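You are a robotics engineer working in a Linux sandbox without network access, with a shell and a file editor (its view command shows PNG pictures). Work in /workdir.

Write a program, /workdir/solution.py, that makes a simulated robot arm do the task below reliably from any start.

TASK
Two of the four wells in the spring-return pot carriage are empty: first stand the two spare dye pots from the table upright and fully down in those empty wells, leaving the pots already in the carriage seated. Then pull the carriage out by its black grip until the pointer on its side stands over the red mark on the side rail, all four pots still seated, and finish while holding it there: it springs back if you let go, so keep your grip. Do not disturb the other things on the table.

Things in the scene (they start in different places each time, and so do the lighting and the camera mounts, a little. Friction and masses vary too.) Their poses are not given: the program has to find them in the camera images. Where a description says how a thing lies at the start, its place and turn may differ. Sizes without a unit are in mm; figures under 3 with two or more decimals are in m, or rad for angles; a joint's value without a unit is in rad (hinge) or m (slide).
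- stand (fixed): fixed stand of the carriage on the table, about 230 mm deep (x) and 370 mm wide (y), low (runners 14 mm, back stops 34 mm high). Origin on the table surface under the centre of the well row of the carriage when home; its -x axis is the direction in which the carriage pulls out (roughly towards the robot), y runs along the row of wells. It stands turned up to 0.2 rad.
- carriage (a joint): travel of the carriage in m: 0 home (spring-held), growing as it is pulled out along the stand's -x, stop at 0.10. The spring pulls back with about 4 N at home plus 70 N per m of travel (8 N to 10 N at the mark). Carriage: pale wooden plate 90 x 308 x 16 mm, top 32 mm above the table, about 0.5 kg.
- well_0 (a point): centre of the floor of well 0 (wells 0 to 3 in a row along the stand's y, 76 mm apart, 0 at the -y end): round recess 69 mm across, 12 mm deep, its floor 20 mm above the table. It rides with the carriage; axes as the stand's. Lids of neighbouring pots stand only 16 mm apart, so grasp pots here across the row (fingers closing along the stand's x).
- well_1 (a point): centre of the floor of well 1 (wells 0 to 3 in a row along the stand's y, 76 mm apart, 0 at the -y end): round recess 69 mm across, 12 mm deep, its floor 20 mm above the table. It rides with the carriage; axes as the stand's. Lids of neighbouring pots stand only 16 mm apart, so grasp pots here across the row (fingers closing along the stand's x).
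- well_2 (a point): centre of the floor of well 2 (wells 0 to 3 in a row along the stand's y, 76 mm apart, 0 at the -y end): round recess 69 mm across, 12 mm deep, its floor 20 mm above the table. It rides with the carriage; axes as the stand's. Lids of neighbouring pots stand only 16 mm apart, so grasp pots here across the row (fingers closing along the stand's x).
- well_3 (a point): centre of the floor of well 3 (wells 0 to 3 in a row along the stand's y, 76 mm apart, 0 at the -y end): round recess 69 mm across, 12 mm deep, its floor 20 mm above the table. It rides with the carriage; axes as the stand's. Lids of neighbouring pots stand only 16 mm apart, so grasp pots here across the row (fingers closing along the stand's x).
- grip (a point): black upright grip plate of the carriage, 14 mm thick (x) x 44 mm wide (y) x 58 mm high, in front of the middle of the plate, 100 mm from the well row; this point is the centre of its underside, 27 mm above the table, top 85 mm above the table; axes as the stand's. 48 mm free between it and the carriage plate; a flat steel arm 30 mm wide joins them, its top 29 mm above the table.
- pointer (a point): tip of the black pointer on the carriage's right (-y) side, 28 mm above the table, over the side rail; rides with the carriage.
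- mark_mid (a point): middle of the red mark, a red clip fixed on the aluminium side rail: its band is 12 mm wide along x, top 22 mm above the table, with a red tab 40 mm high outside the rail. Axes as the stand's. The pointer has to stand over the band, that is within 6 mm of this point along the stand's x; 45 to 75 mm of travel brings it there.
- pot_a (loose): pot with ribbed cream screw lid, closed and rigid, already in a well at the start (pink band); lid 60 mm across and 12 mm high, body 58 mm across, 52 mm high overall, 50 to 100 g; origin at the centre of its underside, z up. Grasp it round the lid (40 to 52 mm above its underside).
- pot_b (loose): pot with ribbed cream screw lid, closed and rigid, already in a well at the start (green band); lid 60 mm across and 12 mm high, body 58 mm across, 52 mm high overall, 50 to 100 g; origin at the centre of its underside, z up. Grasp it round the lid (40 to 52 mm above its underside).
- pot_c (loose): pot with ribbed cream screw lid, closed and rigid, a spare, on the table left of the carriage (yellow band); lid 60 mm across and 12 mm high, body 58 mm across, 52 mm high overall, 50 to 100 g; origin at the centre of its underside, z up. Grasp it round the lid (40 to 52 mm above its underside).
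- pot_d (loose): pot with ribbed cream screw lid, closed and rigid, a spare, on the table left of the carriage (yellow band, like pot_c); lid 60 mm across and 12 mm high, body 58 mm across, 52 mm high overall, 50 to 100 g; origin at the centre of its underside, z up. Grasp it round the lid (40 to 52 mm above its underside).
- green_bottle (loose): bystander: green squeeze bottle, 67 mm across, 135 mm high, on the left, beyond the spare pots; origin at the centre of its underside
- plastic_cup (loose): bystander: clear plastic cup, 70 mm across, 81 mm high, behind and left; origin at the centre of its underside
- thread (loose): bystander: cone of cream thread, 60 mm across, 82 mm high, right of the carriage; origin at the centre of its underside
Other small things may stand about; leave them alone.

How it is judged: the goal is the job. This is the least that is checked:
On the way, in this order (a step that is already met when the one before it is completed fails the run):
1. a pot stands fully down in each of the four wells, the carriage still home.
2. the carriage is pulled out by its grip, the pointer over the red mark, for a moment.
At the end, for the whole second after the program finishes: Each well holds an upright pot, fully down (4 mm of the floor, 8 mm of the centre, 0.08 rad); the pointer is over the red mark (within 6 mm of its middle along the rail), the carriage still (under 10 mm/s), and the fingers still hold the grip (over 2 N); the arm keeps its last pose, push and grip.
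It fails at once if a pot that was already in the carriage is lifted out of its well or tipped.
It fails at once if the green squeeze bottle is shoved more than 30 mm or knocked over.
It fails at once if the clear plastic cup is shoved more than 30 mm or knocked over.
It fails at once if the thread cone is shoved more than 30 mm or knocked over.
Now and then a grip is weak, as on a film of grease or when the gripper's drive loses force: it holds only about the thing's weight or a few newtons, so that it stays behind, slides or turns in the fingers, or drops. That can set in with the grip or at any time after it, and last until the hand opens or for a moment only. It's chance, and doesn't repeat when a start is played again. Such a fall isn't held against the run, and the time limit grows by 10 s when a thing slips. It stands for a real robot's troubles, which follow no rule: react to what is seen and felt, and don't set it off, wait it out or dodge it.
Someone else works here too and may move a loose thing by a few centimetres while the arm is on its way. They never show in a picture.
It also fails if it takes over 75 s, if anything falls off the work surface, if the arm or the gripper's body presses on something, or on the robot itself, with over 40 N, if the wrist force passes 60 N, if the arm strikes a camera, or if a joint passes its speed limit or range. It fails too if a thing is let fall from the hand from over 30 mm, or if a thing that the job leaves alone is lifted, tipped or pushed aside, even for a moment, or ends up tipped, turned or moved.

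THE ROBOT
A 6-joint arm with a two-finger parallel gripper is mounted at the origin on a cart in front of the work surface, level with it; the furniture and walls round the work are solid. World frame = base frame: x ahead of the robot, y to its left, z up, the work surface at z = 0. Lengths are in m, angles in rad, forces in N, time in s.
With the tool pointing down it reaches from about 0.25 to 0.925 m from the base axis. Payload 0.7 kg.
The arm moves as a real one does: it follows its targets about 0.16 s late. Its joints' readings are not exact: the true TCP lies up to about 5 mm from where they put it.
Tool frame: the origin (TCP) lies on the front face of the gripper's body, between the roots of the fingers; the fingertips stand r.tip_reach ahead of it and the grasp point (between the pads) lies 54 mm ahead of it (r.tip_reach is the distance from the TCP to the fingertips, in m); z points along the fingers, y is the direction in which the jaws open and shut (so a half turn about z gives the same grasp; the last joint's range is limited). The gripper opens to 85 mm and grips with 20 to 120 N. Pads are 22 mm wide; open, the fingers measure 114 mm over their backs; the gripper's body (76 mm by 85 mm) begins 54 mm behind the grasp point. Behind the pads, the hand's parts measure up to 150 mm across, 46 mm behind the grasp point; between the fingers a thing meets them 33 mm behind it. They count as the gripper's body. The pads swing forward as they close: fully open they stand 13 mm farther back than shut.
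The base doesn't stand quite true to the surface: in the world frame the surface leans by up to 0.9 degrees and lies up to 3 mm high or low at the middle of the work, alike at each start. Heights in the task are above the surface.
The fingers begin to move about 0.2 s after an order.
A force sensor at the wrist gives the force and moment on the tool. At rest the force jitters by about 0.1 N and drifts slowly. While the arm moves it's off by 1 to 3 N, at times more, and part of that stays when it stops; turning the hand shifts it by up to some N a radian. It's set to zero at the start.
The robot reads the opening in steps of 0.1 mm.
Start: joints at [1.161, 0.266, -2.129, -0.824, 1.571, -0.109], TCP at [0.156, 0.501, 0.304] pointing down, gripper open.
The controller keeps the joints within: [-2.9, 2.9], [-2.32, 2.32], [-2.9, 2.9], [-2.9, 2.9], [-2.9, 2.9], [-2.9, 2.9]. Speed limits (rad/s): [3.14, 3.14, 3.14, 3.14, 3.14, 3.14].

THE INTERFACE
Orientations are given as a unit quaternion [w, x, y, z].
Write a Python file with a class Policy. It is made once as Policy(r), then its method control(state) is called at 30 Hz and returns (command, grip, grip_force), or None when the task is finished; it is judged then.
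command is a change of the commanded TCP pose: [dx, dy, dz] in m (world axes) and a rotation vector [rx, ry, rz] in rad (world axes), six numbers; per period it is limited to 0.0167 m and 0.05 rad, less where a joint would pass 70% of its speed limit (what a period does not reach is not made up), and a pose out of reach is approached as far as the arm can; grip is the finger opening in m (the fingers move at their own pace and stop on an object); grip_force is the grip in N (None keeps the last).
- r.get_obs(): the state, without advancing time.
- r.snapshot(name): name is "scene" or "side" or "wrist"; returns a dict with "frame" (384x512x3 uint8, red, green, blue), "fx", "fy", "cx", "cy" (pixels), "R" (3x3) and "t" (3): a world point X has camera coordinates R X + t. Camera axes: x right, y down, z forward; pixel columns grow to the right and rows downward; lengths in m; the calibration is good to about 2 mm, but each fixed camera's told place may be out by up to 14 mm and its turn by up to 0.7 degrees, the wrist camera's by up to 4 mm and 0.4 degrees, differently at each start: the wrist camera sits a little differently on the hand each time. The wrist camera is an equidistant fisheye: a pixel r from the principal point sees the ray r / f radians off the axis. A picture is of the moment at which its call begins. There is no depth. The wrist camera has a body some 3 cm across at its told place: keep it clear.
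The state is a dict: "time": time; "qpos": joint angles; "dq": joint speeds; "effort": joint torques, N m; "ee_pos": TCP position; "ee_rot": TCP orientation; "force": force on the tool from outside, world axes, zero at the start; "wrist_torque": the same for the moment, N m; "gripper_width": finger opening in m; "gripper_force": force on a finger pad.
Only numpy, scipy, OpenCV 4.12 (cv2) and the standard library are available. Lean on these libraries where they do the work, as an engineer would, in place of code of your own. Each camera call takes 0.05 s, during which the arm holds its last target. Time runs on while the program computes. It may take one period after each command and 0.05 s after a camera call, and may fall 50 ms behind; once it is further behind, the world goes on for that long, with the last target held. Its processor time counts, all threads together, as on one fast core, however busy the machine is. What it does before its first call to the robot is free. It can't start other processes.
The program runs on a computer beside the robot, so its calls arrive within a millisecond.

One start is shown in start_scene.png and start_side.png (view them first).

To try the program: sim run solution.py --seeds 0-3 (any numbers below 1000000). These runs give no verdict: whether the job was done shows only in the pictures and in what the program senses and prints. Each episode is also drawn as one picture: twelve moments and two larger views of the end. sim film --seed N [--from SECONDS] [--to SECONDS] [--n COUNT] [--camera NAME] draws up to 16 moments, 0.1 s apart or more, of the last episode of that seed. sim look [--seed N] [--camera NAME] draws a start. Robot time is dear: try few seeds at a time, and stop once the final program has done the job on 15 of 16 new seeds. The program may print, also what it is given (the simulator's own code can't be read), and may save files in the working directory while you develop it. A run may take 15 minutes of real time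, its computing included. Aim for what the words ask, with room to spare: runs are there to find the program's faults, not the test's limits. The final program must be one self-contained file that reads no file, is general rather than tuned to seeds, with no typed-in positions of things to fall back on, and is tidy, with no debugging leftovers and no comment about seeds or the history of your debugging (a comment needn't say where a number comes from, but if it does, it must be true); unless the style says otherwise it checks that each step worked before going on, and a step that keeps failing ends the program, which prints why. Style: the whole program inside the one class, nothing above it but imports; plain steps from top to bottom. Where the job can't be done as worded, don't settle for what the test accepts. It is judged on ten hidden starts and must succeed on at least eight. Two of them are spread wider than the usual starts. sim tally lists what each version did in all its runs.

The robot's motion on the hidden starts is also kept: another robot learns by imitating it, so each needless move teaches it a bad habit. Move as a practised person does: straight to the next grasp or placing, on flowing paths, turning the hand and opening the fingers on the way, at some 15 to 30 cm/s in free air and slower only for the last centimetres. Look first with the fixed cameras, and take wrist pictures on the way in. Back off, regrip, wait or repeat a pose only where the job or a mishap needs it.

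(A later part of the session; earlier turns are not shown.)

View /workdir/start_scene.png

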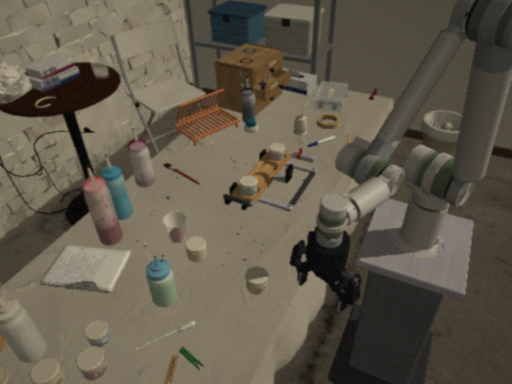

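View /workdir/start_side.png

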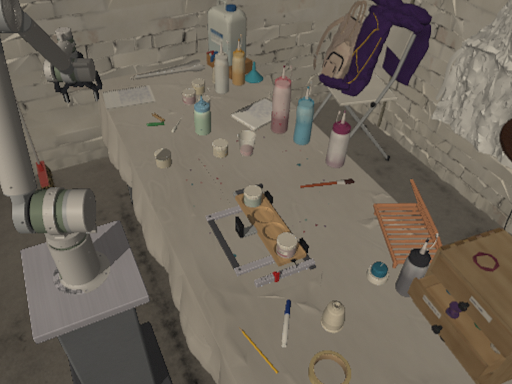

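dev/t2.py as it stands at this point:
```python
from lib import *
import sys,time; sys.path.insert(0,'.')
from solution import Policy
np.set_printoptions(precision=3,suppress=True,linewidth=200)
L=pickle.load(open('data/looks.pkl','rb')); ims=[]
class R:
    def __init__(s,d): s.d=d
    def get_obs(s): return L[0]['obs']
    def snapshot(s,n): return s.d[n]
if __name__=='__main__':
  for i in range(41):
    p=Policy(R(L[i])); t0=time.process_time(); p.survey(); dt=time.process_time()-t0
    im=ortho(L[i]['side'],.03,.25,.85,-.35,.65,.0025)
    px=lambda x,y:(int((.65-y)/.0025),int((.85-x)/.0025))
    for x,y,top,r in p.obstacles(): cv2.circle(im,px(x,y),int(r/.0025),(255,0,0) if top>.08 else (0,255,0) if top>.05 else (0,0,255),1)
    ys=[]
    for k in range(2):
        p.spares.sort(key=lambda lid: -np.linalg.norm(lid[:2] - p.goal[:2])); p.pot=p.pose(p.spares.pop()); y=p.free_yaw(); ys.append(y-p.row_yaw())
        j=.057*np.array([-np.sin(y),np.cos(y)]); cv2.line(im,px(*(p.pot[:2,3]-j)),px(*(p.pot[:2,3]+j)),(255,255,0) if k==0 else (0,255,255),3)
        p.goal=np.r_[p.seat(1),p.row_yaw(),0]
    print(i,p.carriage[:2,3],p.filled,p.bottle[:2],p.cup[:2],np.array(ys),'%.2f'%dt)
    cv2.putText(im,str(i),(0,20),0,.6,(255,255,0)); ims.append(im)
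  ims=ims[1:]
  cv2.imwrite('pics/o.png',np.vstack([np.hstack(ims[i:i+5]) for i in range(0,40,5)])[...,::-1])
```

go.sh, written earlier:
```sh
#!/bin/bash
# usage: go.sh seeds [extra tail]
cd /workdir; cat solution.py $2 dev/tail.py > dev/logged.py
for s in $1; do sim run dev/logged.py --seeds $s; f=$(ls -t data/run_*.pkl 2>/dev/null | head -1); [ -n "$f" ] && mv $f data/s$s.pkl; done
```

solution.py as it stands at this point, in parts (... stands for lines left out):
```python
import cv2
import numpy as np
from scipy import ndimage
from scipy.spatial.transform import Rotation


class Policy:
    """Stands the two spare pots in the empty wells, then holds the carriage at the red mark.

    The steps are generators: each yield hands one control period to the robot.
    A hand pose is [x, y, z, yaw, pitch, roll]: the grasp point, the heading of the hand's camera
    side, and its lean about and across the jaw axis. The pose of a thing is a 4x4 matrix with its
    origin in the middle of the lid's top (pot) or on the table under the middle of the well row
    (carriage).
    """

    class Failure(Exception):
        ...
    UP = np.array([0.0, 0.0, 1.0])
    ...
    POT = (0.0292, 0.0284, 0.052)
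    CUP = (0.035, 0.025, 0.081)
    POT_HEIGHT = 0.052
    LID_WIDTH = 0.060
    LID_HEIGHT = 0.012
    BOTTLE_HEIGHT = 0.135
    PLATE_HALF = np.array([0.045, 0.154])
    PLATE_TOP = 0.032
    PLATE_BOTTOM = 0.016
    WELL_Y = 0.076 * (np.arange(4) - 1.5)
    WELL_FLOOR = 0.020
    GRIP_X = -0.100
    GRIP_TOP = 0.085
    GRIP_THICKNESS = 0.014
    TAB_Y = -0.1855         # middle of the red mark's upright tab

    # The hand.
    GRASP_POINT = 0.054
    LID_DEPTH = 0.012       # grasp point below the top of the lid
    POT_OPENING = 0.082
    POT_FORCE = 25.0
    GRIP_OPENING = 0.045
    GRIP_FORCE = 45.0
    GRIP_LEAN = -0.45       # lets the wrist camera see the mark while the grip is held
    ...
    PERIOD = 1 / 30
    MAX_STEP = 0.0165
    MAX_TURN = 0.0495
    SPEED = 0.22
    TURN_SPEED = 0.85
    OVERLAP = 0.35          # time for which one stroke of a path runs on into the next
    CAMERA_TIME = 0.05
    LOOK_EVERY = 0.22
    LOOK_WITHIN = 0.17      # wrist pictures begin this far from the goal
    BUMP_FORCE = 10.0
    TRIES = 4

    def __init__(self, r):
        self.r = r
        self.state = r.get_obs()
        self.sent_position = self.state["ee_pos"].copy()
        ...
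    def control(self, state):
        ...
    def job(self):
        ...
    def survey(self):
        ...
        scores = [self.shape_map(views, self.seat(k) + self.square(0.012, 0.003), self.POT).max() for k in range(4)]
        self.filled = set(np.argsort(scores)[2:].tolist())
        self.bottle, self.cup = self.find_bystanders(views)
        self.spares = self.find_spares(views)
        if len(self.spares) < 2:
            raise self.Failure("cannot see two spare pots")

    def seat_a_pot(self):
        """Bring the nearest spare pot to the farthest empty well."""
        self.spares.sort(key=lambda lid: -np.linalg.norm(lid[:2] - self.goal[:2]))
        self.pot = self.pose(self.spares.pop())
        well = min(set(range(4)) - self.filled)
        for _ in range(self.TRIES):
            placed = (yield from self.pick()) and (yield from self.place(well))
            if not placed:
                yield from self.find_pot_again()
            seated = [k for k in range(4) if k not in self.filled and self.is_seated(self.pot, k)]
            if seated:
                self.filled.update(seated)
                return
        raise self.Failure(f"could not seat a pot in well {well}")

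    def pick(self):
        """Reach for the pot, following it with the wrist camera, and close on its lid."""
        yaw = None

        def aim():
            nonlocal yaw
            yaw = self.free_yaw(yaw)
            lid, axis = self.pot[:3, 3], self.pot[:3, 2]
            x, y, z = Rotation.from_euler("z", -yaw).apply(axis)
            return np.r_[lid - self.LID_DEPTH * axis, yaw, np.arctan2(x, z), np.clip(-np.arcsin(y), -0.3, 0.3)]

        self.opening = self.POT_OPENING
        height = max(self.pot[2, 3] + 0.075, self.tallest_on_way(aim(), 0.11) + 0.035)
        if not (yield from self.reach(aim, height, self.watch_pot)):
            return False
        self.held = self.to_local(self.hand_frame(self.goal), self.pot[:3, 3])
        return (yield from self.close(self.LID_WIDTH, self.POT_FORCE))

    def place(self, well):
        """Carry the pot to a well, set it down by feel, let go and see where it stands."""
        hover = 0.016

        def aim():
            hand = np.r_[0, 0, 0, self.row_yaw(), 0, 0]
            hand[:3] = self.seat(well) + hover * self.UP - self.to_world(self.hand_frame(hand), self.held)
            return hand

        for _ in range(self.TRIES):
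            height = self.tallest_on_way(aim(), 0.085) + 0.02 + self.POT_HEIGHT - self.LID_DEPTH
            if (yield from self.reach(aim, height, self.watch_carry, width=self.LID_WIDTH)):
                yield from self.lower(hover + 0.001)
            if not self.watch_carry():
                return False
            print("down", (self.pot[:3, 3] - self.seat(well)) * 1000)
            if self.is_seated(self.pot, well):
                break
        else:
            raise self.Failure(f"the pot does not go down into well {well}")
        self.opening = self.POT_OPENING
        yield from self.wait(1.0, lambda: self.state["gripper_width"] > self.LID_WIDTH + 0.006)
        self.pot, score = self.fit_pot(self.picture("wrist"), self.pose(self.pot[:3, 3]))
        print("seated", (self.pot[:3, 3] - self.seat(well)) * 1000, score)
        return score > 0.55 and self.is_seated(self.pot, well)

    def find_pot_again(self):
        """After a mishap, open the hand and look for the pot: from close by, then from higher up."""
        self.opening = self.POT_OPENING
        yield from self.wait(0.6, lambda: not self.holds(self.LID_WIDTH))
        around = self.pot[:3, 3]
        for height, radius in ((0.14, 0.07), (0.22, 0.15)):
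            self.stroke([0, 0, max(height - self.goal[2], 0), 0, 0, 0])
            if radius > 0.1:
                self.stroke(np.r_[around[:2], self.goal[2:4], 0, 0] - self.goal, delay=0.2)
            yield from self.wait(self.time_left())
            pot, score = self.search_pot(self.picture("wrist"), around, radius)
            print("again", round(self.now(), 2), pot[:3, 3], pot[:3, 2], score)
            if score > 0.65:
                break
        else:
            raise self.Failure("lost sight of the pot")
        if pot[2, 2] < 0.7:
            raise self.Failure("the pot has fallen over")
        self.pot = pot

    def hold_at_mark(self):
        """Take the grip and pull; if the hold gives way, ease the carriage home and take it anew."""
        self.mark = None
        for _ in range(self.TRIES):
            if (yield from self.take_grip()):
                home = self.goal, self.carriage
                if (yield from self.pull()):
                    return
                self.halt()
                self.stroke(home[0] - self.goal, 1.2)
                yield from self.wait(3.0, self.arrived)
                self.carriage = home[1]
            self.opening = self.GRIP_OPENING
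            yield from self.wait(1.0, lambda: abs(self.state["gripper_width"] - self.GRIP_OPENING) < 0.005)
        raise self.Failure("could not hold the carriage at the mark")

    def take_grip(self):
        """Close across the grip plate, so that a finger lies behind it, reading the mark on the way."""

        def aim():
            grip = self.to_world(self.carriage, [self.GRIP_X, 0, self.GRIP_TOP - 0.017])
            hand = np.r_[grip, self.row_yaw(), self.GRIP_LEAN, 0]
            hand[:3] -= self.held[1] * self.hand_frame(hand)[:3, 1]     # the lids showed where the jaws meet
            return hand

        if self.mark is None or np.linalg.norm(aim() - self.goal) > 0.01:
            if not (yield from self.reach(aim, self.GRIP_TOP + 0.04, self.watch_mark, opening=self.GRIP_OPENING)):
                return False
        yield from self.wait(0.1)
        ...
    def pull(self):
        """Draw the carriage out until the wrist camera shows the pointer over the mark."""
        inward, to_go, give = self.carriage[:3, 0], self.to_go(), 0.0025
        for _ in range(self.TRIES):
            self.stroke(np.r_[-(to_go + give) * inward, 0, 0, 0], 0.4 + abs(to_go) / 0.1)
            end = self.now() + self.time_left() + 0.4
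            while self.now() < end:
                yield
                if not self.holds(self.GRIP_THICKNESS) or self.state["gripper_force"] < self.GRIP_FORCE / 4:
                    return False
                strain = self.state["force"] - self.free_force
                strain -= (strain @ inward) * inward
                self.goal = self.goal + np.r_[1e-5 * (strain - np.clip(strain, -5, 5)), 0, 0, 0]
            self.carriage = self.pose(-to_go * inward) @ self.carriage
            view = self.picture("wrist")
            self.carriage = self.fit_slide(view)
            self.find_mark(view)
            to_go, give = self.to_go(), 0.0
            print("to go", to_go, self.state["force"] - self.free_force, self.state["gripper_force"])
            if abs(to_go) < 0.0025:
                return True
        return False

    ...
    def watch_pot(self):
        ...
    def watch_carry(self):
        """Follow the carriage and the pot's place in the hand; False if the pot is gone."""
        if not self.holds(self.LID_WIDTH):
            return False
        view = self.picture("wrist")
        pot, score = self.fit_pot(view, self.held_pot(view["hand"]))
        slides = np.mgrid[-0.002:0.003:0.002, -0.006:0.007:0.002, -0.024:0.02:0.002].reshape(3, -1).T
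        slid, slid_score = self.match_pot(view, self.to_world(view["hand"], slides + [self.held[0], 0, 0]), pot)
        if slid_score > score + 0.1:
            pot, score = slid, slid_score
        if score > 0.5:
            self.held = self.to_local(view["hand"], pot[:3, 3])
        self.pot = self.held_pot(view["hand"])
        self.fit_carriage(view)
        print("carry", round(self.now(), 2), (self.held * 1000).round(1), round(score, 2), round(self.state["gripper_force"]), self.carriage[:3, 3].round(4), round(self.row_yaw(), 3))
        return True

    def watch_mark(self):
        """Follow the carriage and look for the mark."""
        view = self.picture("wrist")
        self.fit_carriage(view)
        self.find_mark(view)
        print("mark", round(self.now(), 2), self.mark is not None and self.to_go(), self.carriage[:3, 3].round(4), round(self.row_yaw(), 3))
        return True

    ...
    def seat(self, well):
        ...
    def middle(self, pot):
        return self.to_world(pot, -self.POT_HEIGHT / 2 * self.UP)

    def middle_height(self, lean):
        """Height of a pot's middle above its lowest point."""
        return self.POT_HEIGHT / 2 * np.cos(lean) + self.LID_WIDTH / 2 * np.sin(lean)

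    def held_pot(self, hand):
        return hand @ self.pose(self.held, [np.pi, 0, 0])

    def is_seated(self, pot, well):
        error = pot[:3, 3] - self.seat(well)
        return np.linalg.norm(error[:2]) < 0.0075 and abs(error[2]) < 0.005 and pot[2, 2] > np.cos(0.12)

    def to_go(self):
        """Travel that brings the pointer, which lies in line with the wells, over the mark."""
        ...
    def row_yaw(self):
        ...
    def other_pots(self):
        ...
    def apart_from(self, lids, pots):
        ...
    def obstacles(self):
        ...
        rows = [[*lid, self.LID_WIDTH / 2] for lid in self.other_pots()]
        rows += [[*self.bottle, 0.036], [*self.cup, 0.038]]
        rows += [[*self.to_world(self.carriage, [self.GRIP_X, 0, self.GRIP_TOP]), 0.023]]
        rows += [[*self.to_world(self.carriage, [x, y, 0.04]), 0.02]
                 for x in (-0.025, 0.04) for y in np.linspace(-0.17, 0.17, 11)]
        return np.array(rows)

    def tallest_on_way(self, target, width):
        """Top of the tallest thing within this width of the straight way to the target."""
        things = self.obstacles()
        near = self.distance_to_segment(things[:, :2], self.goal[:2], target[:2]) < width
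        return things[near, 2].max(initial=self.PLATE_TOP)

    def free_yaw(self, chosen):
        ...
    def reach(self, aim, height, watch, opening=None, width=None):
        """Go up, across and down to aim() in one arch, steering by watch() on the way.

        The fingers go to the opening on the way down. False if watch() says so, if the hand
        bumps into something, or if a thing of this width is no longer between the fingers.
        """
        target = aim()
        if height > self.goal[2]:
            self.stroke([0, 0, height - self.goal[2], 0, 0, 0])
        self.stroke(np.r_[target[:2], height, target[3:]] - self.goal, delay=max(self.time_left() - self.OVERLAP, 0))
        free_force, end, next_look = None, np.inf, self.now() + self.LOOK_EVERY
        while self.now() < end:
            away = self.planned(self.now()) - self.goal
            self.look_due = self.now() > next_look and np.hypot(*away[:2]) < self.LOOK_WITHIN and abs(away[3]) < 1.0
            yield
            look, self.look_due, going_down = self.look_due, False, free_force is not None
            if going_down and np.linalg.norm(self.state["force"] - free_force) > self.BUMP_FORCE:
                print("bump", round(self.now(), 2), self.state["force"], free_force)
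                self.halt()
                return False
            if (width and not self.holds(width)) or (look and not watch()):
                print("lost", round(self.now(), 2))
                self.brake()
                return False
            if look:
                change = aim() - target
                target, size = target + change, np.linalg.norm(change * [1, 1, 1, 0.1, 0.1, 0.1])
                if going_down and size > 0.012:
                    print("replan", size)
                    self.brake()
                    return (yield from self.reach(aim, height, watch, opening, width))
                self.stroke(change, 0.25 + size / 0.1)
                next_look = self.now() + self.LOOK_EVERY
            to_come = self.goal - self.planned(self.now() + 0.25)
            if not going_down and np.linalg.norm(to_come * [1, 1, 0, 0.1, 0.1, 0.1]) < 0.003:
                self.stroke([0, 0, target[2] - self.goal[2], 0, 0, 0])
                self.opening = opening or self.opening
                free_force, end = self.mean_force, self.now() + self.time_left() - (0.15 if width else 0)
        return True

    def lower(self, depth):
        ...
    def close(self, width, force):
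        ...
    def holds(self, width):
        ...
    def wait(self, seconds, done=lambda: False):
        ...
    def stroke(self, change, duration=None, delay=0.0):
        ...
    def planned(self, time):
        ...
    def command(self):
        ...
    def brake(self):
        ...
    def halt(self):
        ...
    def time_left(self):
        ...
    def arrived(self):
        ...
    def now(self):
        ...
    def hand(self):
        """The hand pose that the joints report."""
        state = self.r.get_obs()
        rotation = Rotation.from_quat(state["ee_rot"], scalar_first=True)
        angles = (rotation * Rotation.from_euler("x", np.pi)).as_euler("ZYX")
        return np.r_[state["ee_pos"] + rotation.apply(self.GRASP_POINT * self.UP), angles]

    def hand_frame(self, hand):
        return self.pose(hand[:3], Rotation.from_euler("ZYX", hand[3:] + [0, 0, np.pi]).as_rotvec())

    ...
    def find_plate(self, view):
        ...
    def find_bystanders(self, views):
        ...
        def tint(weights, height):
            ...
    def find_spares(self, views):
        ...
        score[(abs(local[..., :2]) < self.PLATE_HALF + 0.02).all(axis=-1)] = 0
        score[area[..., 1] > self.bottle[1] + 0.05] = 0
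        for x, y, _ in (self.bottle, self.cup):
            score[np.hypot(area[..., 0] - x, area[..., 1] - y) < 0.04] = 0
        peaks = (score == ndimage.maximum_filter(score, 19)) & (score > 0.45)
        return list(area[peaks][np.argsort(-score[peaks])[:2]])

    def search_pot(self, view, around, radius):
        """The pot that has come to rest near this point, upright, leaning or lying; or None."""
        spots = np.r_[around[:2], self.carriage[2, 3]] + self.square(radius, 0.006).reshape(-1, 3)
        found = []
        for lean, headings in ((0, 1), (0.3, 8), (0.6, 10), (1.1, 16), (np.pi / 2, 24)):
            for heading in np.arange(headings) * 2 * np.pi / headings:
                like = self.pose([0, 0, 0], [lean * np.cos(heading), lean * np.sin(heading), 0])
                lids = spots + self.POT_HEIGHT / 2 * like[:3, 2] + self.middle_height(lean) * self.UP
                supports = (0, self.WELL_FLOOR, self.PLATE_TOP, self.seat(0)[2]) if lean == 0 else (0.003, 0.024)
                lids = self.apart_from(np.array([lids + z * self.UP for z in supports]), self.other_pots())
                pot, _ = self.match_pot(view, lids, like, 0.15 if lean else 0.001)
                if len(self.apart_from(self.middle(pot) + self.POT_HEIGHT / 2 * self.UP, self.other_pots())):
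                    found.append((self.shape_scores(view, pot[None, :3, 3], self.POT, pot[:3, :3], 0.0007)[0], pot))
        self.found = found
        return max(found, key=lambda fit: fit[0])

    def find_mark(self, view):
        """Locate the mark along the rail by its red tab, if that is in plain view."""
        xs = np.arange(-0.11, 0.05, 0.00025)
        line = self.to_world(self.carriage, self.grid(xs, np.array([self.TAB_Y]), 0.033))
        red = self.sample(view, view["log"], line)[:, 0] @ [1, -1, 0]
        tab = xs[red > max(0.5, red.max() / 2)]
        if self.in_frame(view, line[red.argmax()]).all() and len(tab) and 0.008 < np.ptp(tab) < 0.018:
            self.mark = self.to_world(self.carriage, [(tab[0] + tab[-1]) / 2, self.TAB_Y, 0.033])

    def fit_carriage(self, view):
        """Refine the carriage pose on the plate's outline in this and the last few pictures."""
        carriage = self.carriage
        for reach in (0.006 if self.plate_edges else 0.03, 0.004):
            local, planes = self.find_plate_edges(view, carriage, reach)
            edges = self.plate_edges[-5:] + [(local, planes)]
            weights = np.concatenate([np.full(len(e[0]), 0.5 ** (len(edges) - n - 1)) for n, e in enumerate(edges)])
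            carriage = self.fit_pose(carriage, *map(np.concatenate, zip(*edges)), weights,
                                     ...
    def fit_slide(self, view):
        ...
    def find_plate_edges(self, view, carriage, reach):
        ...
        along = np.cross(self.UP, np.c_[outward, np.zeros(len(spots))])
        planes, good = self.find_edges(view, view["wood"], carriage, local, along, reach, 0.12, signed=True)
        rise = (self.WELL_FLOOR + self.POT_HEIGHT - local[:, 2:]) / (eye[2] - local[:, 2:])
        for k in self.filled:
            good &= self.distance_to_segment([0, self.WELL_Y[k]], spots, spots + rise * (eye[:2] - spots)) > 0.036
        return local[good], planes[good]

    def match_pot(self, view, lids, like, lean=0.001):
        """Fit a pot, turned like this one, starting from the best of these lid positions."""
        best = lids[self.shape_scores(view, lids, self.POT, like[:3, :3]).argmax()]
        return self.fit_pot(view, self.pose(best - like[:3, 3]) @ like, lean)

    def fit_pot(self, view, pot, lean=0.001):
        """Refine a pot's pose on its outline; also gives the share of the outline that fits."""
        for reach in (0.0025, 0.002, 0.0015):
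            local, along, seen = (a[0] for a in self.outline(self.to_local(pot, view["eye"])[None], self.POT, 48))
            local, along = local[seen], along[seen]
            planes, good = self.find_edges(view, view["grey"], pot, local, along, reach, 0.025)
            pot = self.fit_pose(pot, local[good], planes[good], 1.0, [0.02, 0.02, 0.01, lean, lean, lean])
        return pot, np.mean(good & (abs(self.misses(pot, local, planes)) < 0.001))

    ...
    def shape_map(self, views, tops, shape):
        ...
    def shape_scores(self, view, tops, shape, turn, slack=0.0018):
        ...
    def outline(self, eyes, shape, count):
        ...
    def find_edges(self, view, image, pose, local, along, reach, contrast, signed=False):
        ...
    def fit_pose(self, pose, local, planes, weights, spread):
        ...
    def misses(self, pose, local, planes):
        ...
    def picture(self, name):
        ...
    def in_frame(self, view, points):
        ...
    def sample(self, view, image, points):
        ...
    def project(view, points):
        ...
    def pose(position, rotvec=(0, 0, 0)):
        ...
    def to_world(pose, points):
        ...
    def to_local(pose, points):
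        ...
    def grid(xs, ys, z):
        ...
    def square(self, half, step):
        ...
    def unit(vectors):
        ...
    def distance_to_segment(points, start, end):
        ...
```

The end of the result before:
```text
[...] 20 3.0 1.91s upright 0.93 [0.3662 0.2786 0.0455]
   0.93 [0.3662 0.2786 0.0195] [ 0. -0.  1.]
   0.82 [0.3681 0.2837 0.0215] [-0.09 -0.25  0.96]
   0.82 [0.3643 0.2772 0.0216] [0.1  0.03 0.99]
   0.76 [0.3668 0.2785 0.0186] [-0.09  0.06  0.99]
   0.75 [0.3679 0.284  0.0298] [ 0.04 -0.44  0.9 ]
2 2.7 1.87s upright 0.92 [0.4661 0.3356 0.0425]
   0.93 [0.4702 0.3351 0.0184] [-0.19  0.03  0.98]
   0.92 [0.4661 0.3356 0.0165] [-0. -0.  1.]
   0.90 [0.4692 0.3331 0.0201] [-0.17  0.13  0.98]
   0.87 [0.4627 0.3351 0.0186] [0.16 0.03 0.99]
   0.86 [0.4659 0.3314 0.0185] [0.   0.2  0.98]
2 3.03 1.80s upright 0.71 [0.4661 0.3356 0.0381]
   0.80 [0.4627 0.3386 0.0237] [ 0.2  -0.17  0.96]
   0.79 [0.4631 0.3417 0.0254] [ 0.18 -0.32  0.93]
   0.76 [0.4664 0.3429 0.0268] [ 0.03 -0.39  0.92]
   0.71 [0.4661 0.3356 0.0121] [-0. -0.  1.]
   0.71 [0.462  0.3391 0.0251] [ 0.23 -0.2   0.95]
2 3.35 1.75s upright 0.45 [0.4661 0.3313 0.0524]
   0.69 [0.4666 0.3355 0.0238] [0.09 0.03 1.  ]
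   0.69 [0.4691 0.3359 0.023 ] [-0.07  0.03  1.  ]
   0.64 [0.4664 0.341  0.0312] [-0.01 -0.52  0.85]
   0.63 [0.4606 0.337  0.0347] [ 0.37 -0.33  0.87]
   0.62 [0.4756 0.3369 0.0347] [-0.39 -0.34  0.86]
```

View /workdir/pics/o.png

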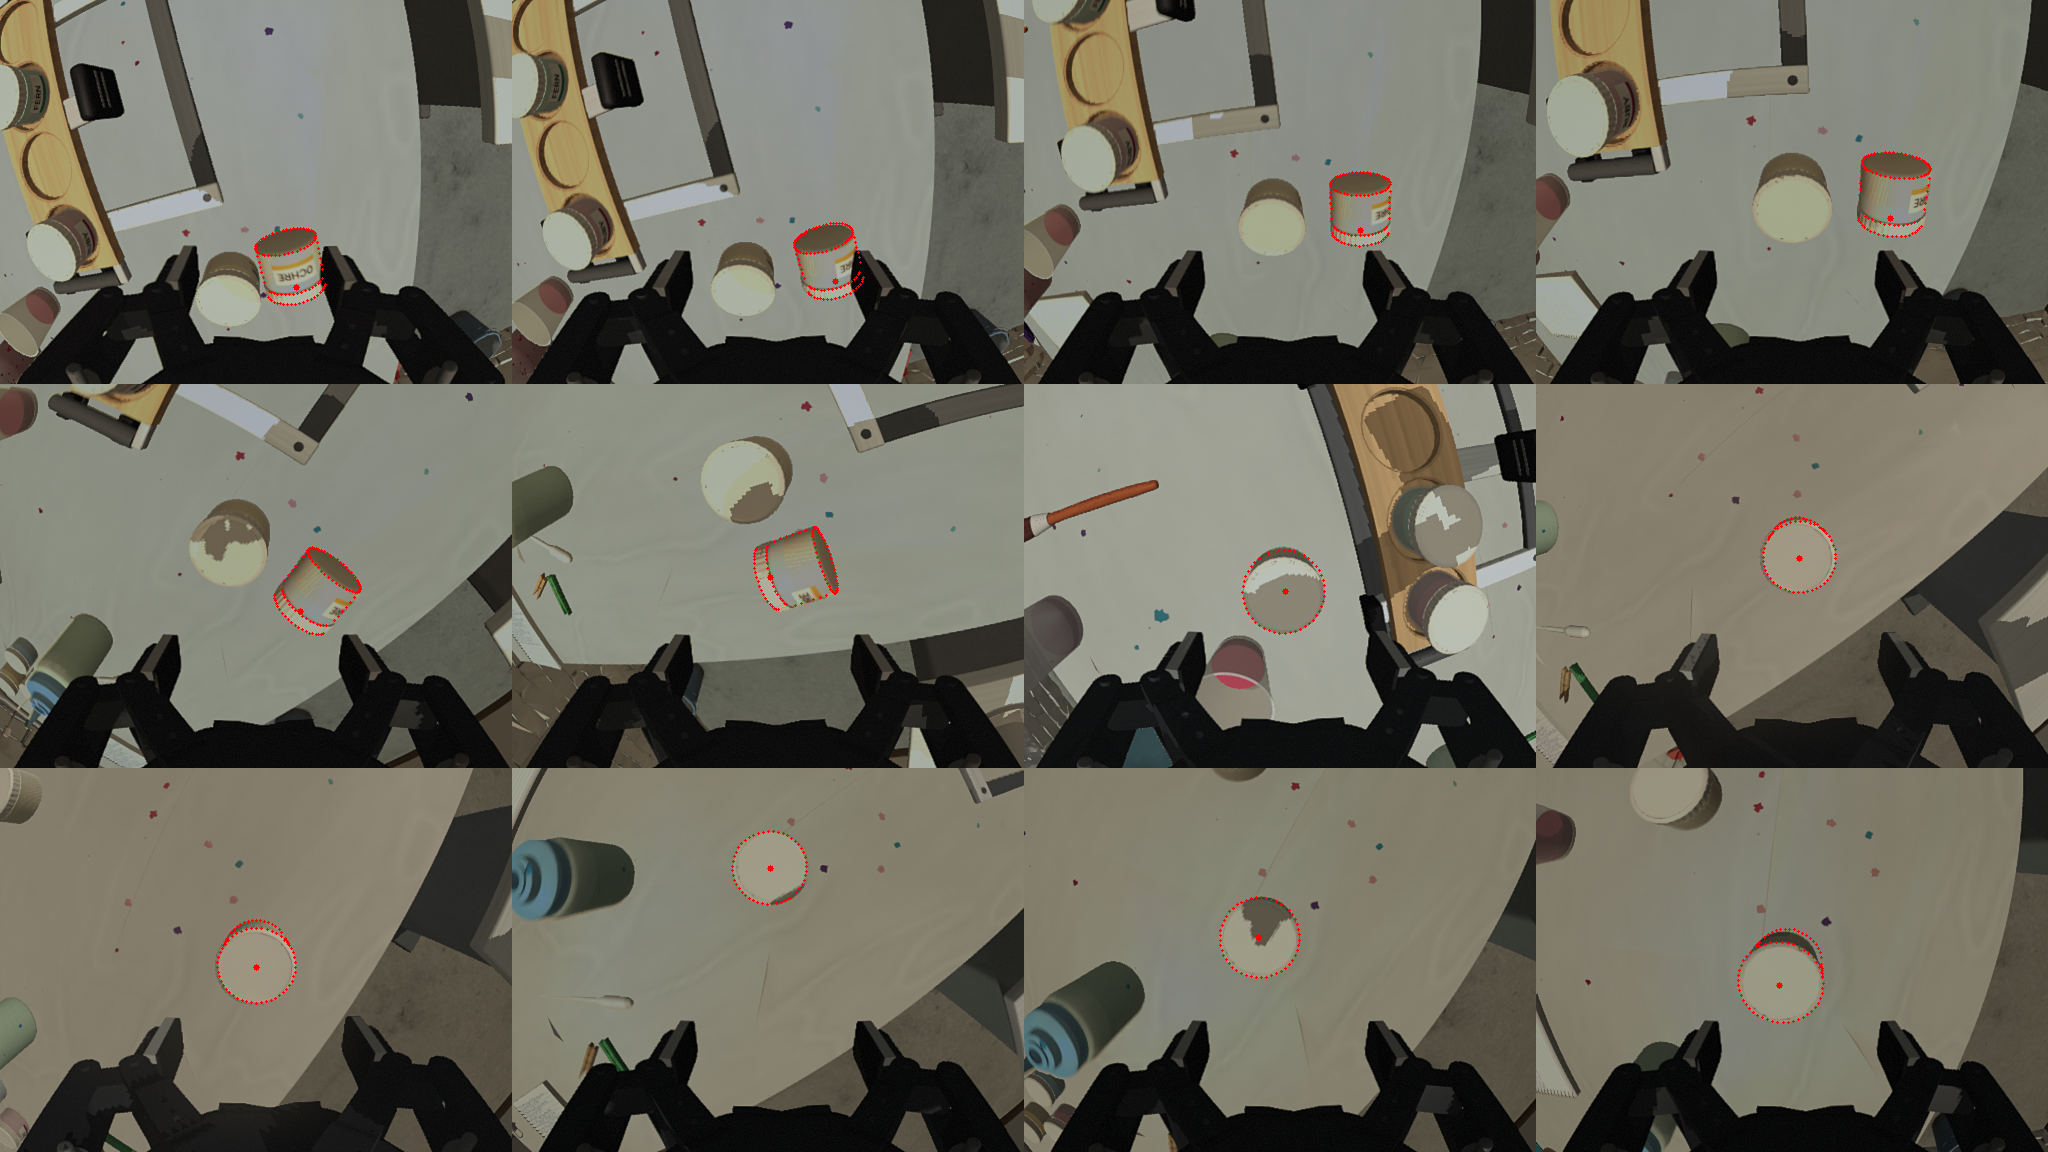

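```bash
cd /workdir; python3 - <<'E'
s=open('solution.py').read()
def rep(a,b,n=1):
    global s
    assert s.count(a)==n,(s.count(a),a)
    s=s.replace(a,b)
def block(a,b,new):
    global s
    i=s.index(a); j=s.index(b,i); s=s[:i]+new+s[j:]
block('    A hand pose is','    """\n\n    class','''    A hand pose is [x, y, z, yaw, pitch]: the grasp point, the heading of the hand's camera side and
    its lean about the jaw axis. The pose of a thing is a 4x4 matrix with its origin in the middle
    of the lid's top (pot) or on the table under the middle of the well row (carriage).
''')
block('    def seat_a_pot','    def hold_at_mark','''    def seat_a_pot(self):
        """Bring the nearest spare pot to the farthest empty well."""
        self.spares.sort(key=lambda lid: -np.linalg.norm(lid[:2] - self.goal[:2]))
        start = self.spares.pop()
        self.pot = self.pose(start)
        well = min(set(range(4)) - self.filled)
        for _ in range(2 * self.TRIES):
            placed = False
            if (yield from self.pick()):
                if self.lean(self.pot) < self.UPRIGHT:
                    placed = yield from self.place(well)
                else:
                    yield from self.stand_up(start)
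            if not placed:
                yield from self.find_pot_again()
            seated = [k for k in range(4) if k not in self.filled and self.is_seated(self.pot, k)]
            if seated:
                self.filled.update(seated)
                return
        raise self.Failure(f"could not seat a pot in well {well}")

    def pick(self):
        """Reach for the pot, following it with the wrist camera, and close on it.

        A standing pot is taken by its lid, a fallen one round its middle.
        """
        fallen, yaw = self.lean(self.pot) > self.FALLEN, None

        def aim():
            nonlocal yaw
            if fallen:
                middle, axis = self.middle(self.pot), self.pot[:3, 2]
                return np.r_[middle + 0.008 * self.UP, self.within_wrist_range(np.arctan2(axis[1], axis[0]), middle), 0.35]
            yaw = self.free_yaw(yaw)
            return np.r_[self.pot[:3, 3] - self.LID_DEPTH * self.UP, yaw, 0]

        self.opening = self.POT_OPENING
        height = max(aim()[2] + 0.087, self.tallest_on_way(aim(), 0.11) + 0.035)
        if not (yield from self.reach(aim, height, self.watch_pot)):
            return False
        self.held = np.linalg.inv(self.hand_frame(self.goal)) @ self.pot
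        return (yield from self.close(self.LID_WIDTH, self.POT_FORCE))

    def place(self, well):
        """Carry the pot to a well, set it down by feel, let go and check that it is seated."""

        def aim():
            hand = np.r_[0, 0, 0, self.row_yaw(), 0]
            hand[:3] = self.seat(well) + self.HOVER * self.UP - (self.hand_frame(hand) @ self.held)[:3, 3]
            return hand

        for _ in range(2):
            height = self.tallest_on_way(aim(), 0.085) + 0.02 + self.POT_HEIGHT - self.LID_DEPTH
            if (yield from self.reach(aim, height, self.watch_carry, width=self.LID_WIDTH)):
                yield from self.touch_down()
            if not self.watch_carry():
                return False
            print("down", (self.pot[:3, 3] - self.seat(well)) * 1000)
            if self.is_seated(self.pot, well):
                break
        else:
            if self.pot[2, 3] > self.seat(well)[2] + 0.025:
                raise self.Failure(f"something is in the way above well {well}")
        yield from self.release()
        self.pot, score = self.fit_pot(self.picture("wrist"), self.pose(self.pot[:3, 3]))
        print("seated", (self.pot[:3, 3] - self.seat(well)) * 1000, score)
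        return score > 0.55 and self.is_seated(self.pot, well)

    def stand_up(self, start):
        """Put a leaning or fallen pot down near where it started, so nearly upright that it settles on its foot."""
        hand = np.r_[self.free_spot(start), self.goal[3], 0]
        if self.lean(self.pot) > self.FALLEN:
            hand[3:] = self.row_yaw() + np.pi, max(self.goal[4] - self.lean(self.pot), -0.87)
        pot = self.hand_frame(hand) @ self.held
        hand[2] += self.carriage[2, 3] + self.HOVER + self.middle_height(self.lean(pot)) - self.middle(pot)[2]
        height = self.tallest_on_way(hand, 0.11) + 0.065
        if (yield from self.reach(lambda: hand, height, lambda: True, width=self.LID_WIDTH)):
            yield from self.touch_down()
        self.pot = self.hand_frame(self.hand()) @ self.held
        if self.holds(self.LID_WIDTH):
            yield from self.release()
            self.stroke(np.r_[-0.07 * self.hand_frame(self.goal)[:3, 2], 0, 0], 0.8)
            yield from self.wait(0.6)

    def find_pot_again(self):
        """After a mishap, open the hand and look for the pot: from close by, then from higher up."""
        yield from self.release()
        around = self.middle(self.pot)
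        for height, radius in ((0.15, 0.06), (0.25, 0.14)):
            self.stroke([0, 0, max(height - self.goal[2], 0), 0, 0])
            yaw = self.goal[3]
            spot = around[:2] - (radius - 0.06) / 2 * np.array([np.cos(yaw), np.sin(yaw)])
            self.stroke(np.r_[spot, self.goal[2], yaw, 0] - self.goal, delay=max(self.time_left() - self.OVERLAP, 0))
            yield from self.wait(self.time_left() + 0.1)
            view = self.picture("wrist")
            self.fit_carriage(view)
            pot = self.search_pot(view, around, radius)
            if pot is not None:
                self.pot = pot
                return
        raise self.Failure("lost sight of the pot")

''')
block('    def search_pot','    def find_mark','''    def search_pot(self, view, around, radius):
        """The pot that has come to rest near this point, or None.

        On the open table it stands or lies. On the stand it may also lean, or rest higher up.
        """
        spots = np.r_[around[:2], self.carriage[2, 3]] + self.square(radius, 0.005).reshape(-1, 3)
        on_stand = spots[(abs(self.to_local(self.carriage, spots)[:, :2] + [0.04, 0]) < [0.145, 0.22]).all(axis=1)]
        raised = [on_stand + z * self.UP for z in (self.WELL_FLOOR, self.PLATE_TOP, self.WELL_FLOOR + self.POT_HEIGHT)]
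        rests = [(0, 1, places) for places in [spots] + raised]
        rests += [(lean, 10, np.r_[on_stand[::2], raised[0][1::2]]) for lean in (0.3, 0.7, 1.1)]
        rests += [(np.pi / 2, 20, np.r_[spots[::2], raised[1][::2]])]
        best, best_score = None, 0.62
        for lean, headings, places in rests:
            if lean and best_score > 0.85:
                break
            for heading in np.arange(headings) * 2 * np.pi / headings:
                like = self.pose([0, 0, 0], [lean * np.cos(heading), lean * np.sin(heading), 0])
                lids = self.apart_from(places + self.middle_height(lean) * self.UP - self.middle(like), self.other_pots())
                if len(lids) == 0:
                    continue
                pot, _ = self.match_pot(view, lids, like)
                score = self.shape_scores(view, pot[None, :3, 3], self.POT, pot[:3, :3], 0.0008)[0] + 0.12 * (lean == 0)
                if score > best_score and len(self.apart_from(pot[:3, 3], self.other_pots())):
                    best, best_score = pot, score
        print("again", round(self.now(), 2), best_score, best is not None and (best[:3, 3], best[:3, 2]))
        return best

''')
rep('def match_pot(self, view, lids, like, lean=0.001):','def match_pot(self, view, lids, like):')
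rep('@ like, lean)','@ like)')
rep('''    def fit_pot(self, view, pot, lean=0.001):
        """Refine a pot's pose on its outline; also gives the share of the outline that fits."""
''','''    def fit_pot(self, view, pot):
        """Refine a pot's pose on its outline; also gives the share of the outline that fits."""
        turn = 0.0002 if self.lean(pot) < self.UPRIGHT else 0.15
''')
rep("0.01, lean, lean, lean]","0.01, turn, turn, turn]")
block('        if not self.holds(self.LID_WIDTH):\n            return False\n        view','        self.fit_carriage(view)\n        print("carry"','''        self.pot = self.hand_frame(self.hand()) @ self.held
        if not self.holds(self.LID_WIDTH):
            return False
        view = self.picture("wrist")
        pot, score = self.fit_pot(view, self.pot)
        slides = np.mgrid[-0.002:0.003:0.002, -0.006:0.007:0.002, -0.026:0.02:0.002].reshape(3, -1).T
        slid, slid_score = self.match_pot(view, self.to_world(view["hand"], slides + [self.held[0, 3], 0, 0]), pot)
        if slid_score > score + 0.1:
            pot, score = slid, slid_score
        if score > 0.5:
            self.pot, self.held[:3, 3] = pot, self.to_local(view["hand"], pot[:3, 3])
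''')
rep("(self.held * 1000)","(self.held[:3, 3] * 1000)")
rep("self.held[1] * self","self.held[1, 3] * self")
block('    def held_pot(','    def is_seated','''    def lean(self, pot):
        return np.arccos(min(pot[2, 2], 1))

''')
rep("pot[2, 2] > np.cos(0.12)","self.lean(pot) < self.UPRIGHT")
rep('''    TAB_Y = -0.1855         # middle of the red mark's upright tab
''','''    TAB_Y = -0.1855         # middle of the red mark's upright tab
    UPRIGHT = 0.1           # a pot that leans less than this stands
    FALLEN = 0.6            # a pot that leans more than this is not taken by its lid
''')
rep('''    BUMP_FORCE''' + ''' = 10.0
''','''    HOVER = 0.016           # a pot is lowered by feel from this height
    TOUCH_FORCE = 3.5
    BUMP_FORCE = 10.0
''')
block('    def lower','    def close','''    def touch_down(self):
        """Go slowly down from the hover until the wrist feels the touch."""
        free = self.mean_force[2]
        self.stroke([0, 0, -self.HOVER - 0.001, 0, 0], 0.7)
        self.stroke([0, 0, -0.005, 0, 0], 0.6, delay=0.6)
        yield from self.wait(1.5, lambda: self.state["force"][2] - free > self.TOUCH_FORCE)
        self.halt()

    def release(self):
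        """Open the fingers until they are clear of a pot."""
        self.opening = self.POT_OPENING
        yield from self.wait(1.0, lambda: not self.holds(self.LID_WIDTH))

''')
rep('''    def tallest_on_way''','''    def free_spot(self, start):
        """A place near this one with room for a pot and for the hand leaning away from it to the right."""
        spots = (start + self.square(0.06, 0.02)).reshape(-1, 1, 3)
        things = self.obstacles()
        gaps = self.distance_to_segment(things[:, :2], spots[..., :2], spots[..., :2] - 0.1 * self.carriage[:2, 1]) - things[:, 3]
        costs = np.linalg.norm(spots[:, 0] - start, axis=1) + 10 * np.maximum(0.09 - gaps.min(axis=1), 0)
        return spots[costs.argmin(), 0]

    def within_wrist_range(self, yaw, position):
        """The nearest yaw to this one that the last joint allows at this position."""
        middle = np.arctan2(position[1], position[0]) - 0.11
        return middle + np.clip((yaw - middle + np.pi) % (2 * np.pi) - np.pi, -2.75, 2.75)

    def tallest_on_way''')
rep('''        angles = (rotation * Rotation.from_euler("x", np.pi)).as_euler("ZYX")
        return np.r_[state["ee_pos"] + rotation.apply(self.GRASP_POINT * self.UP), angles]''','''        yaw, pitch, _ = rotation.as_euler("ZYX")
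        yaw += 2 * np.pi * np.round((state["qpos"][0] - state["qpos"][5] - yaw) / (2 * np.pi))
        return np.r_[state["ee_pos"] + rotation.apply(self.GRASP_POINT * self.UP), yaw, pitch]''')
rep('hand[3:] + [0, 0, np.pi]','[hand[3], hand[4], np.pi]')
rep("self.GRIP_LEAN, 0]","self.GRIP_LEAN]")
rep("inward, 0, 0, 0]","inward, 0, 0]")
rep("-5, 5)), 0, 0, 0]","-5, 5)), 0, 0]")
rep("self.goal[2], 0, 0, 0])","self.goal[2], 0, 0])",2)
rep("[1, 1, 1, 0.1, 0.1, 0.1]","[1, 1, 1, 0.1, 0.1]")
rep("[1, 1, 0, 0.1, 0.1, 0.1]","[1, 1, 0, 0.1, 0.1]")
open('solution.py','w').write(s)
E
python3 dev/t2.py | awk '{print $1,$(NF)}' | tr '\n' ' '; cp pics/o.png pics/o1.png
sed 's/DROPS/[0.27]/' dev/drop.py > dev/d1.py; dev/go.sh "8" dev/d1.py > data/out2.txt;  grep -v -E "^    (carry|mark|nb) " data/out2.txt
```

```text
seed 8: ran (21.87 s, 0.6 s of it while the program computed)
  peaks (forces smoothed over 0.04 s; joint_speed as a share of its limit): {'wrist_N': 19.58, 'joint_speed': 0.34}; upsets: ['pot_c was moved 16 mm at 3.0 s']
  printed:
    pot 2.82 [0.3854 0.1957 0.0481] 0.87
    pot 3.13 [0.3948 0.2103 0.0513] 1.0
    pot 3.45 [0.3955 0.2098 0.0512] 0.98
    pot 3.77 [0.3963 0.2097 0.0508] 0.93
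    pot 4.08 [0.3968 0.21   0.0503] 0.97
    pot 4.4 [0.3975 0.2104 0.0498] 0.95
    DROP 5.4333 [-0.229   0.1818  0.1062]
    lost 5.7
    again 6.28 0.9078000414049303 (array([0.4203, 0.1808, 0.0455]), array([-0., -0.,  1.]))
    pot 6.6 [0.4223 0.1751 0.052 ] 0.92
    pot 6.92 [0.4231 0.1754 0.0508] 0.93
    down [ 0.8436 -0.9071  2.0163]
    seated [ 1.4777 -1.0792  1.8024] 0.8311688311688312
    pot 12.2 [0.4136 0.2071 0.0586] 0.67
    pot 12.52 [0.4682 0.2648 0.0486] 0.92
    pot 12.83 [0.4684 0.2634 0.0483] 1.0
    pot 13.15 [0.4686 0.2627 0.0488] 0.99
    pot 13.47 [0.4689 0.262  0.05  ] 0.97
    pot 13.78 [0.4693 0.262  0.0495] 0.95
    down [0.9724 0.678  2.3686]
    seated [1.5509 0.9297 1.9615] 0.9090909090909091
    to go -0.0006250000000001385 [7.9948 2.7607 6.5651] 49.60173010826111
seed 8 drawn, picture: /workdir/pics/film_16_8.png
1 run
Traceback (most recent call last):
  File "/workdir/dev/t2.py", line 18, in <module>
    p.spares.sort(key=lambda lid: -np.linalg.norm(lid[:2] - p.goal[:2])); p.pot=p.pose(p.spares.pop()); y=p.free_yaw(); ys.append(y-p.row_yaw())
                                                                                                          ~~~~~~~~~~^^
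TypeError: Policy.free_yaw() missing 1 required positional argument: 'chosen'
```

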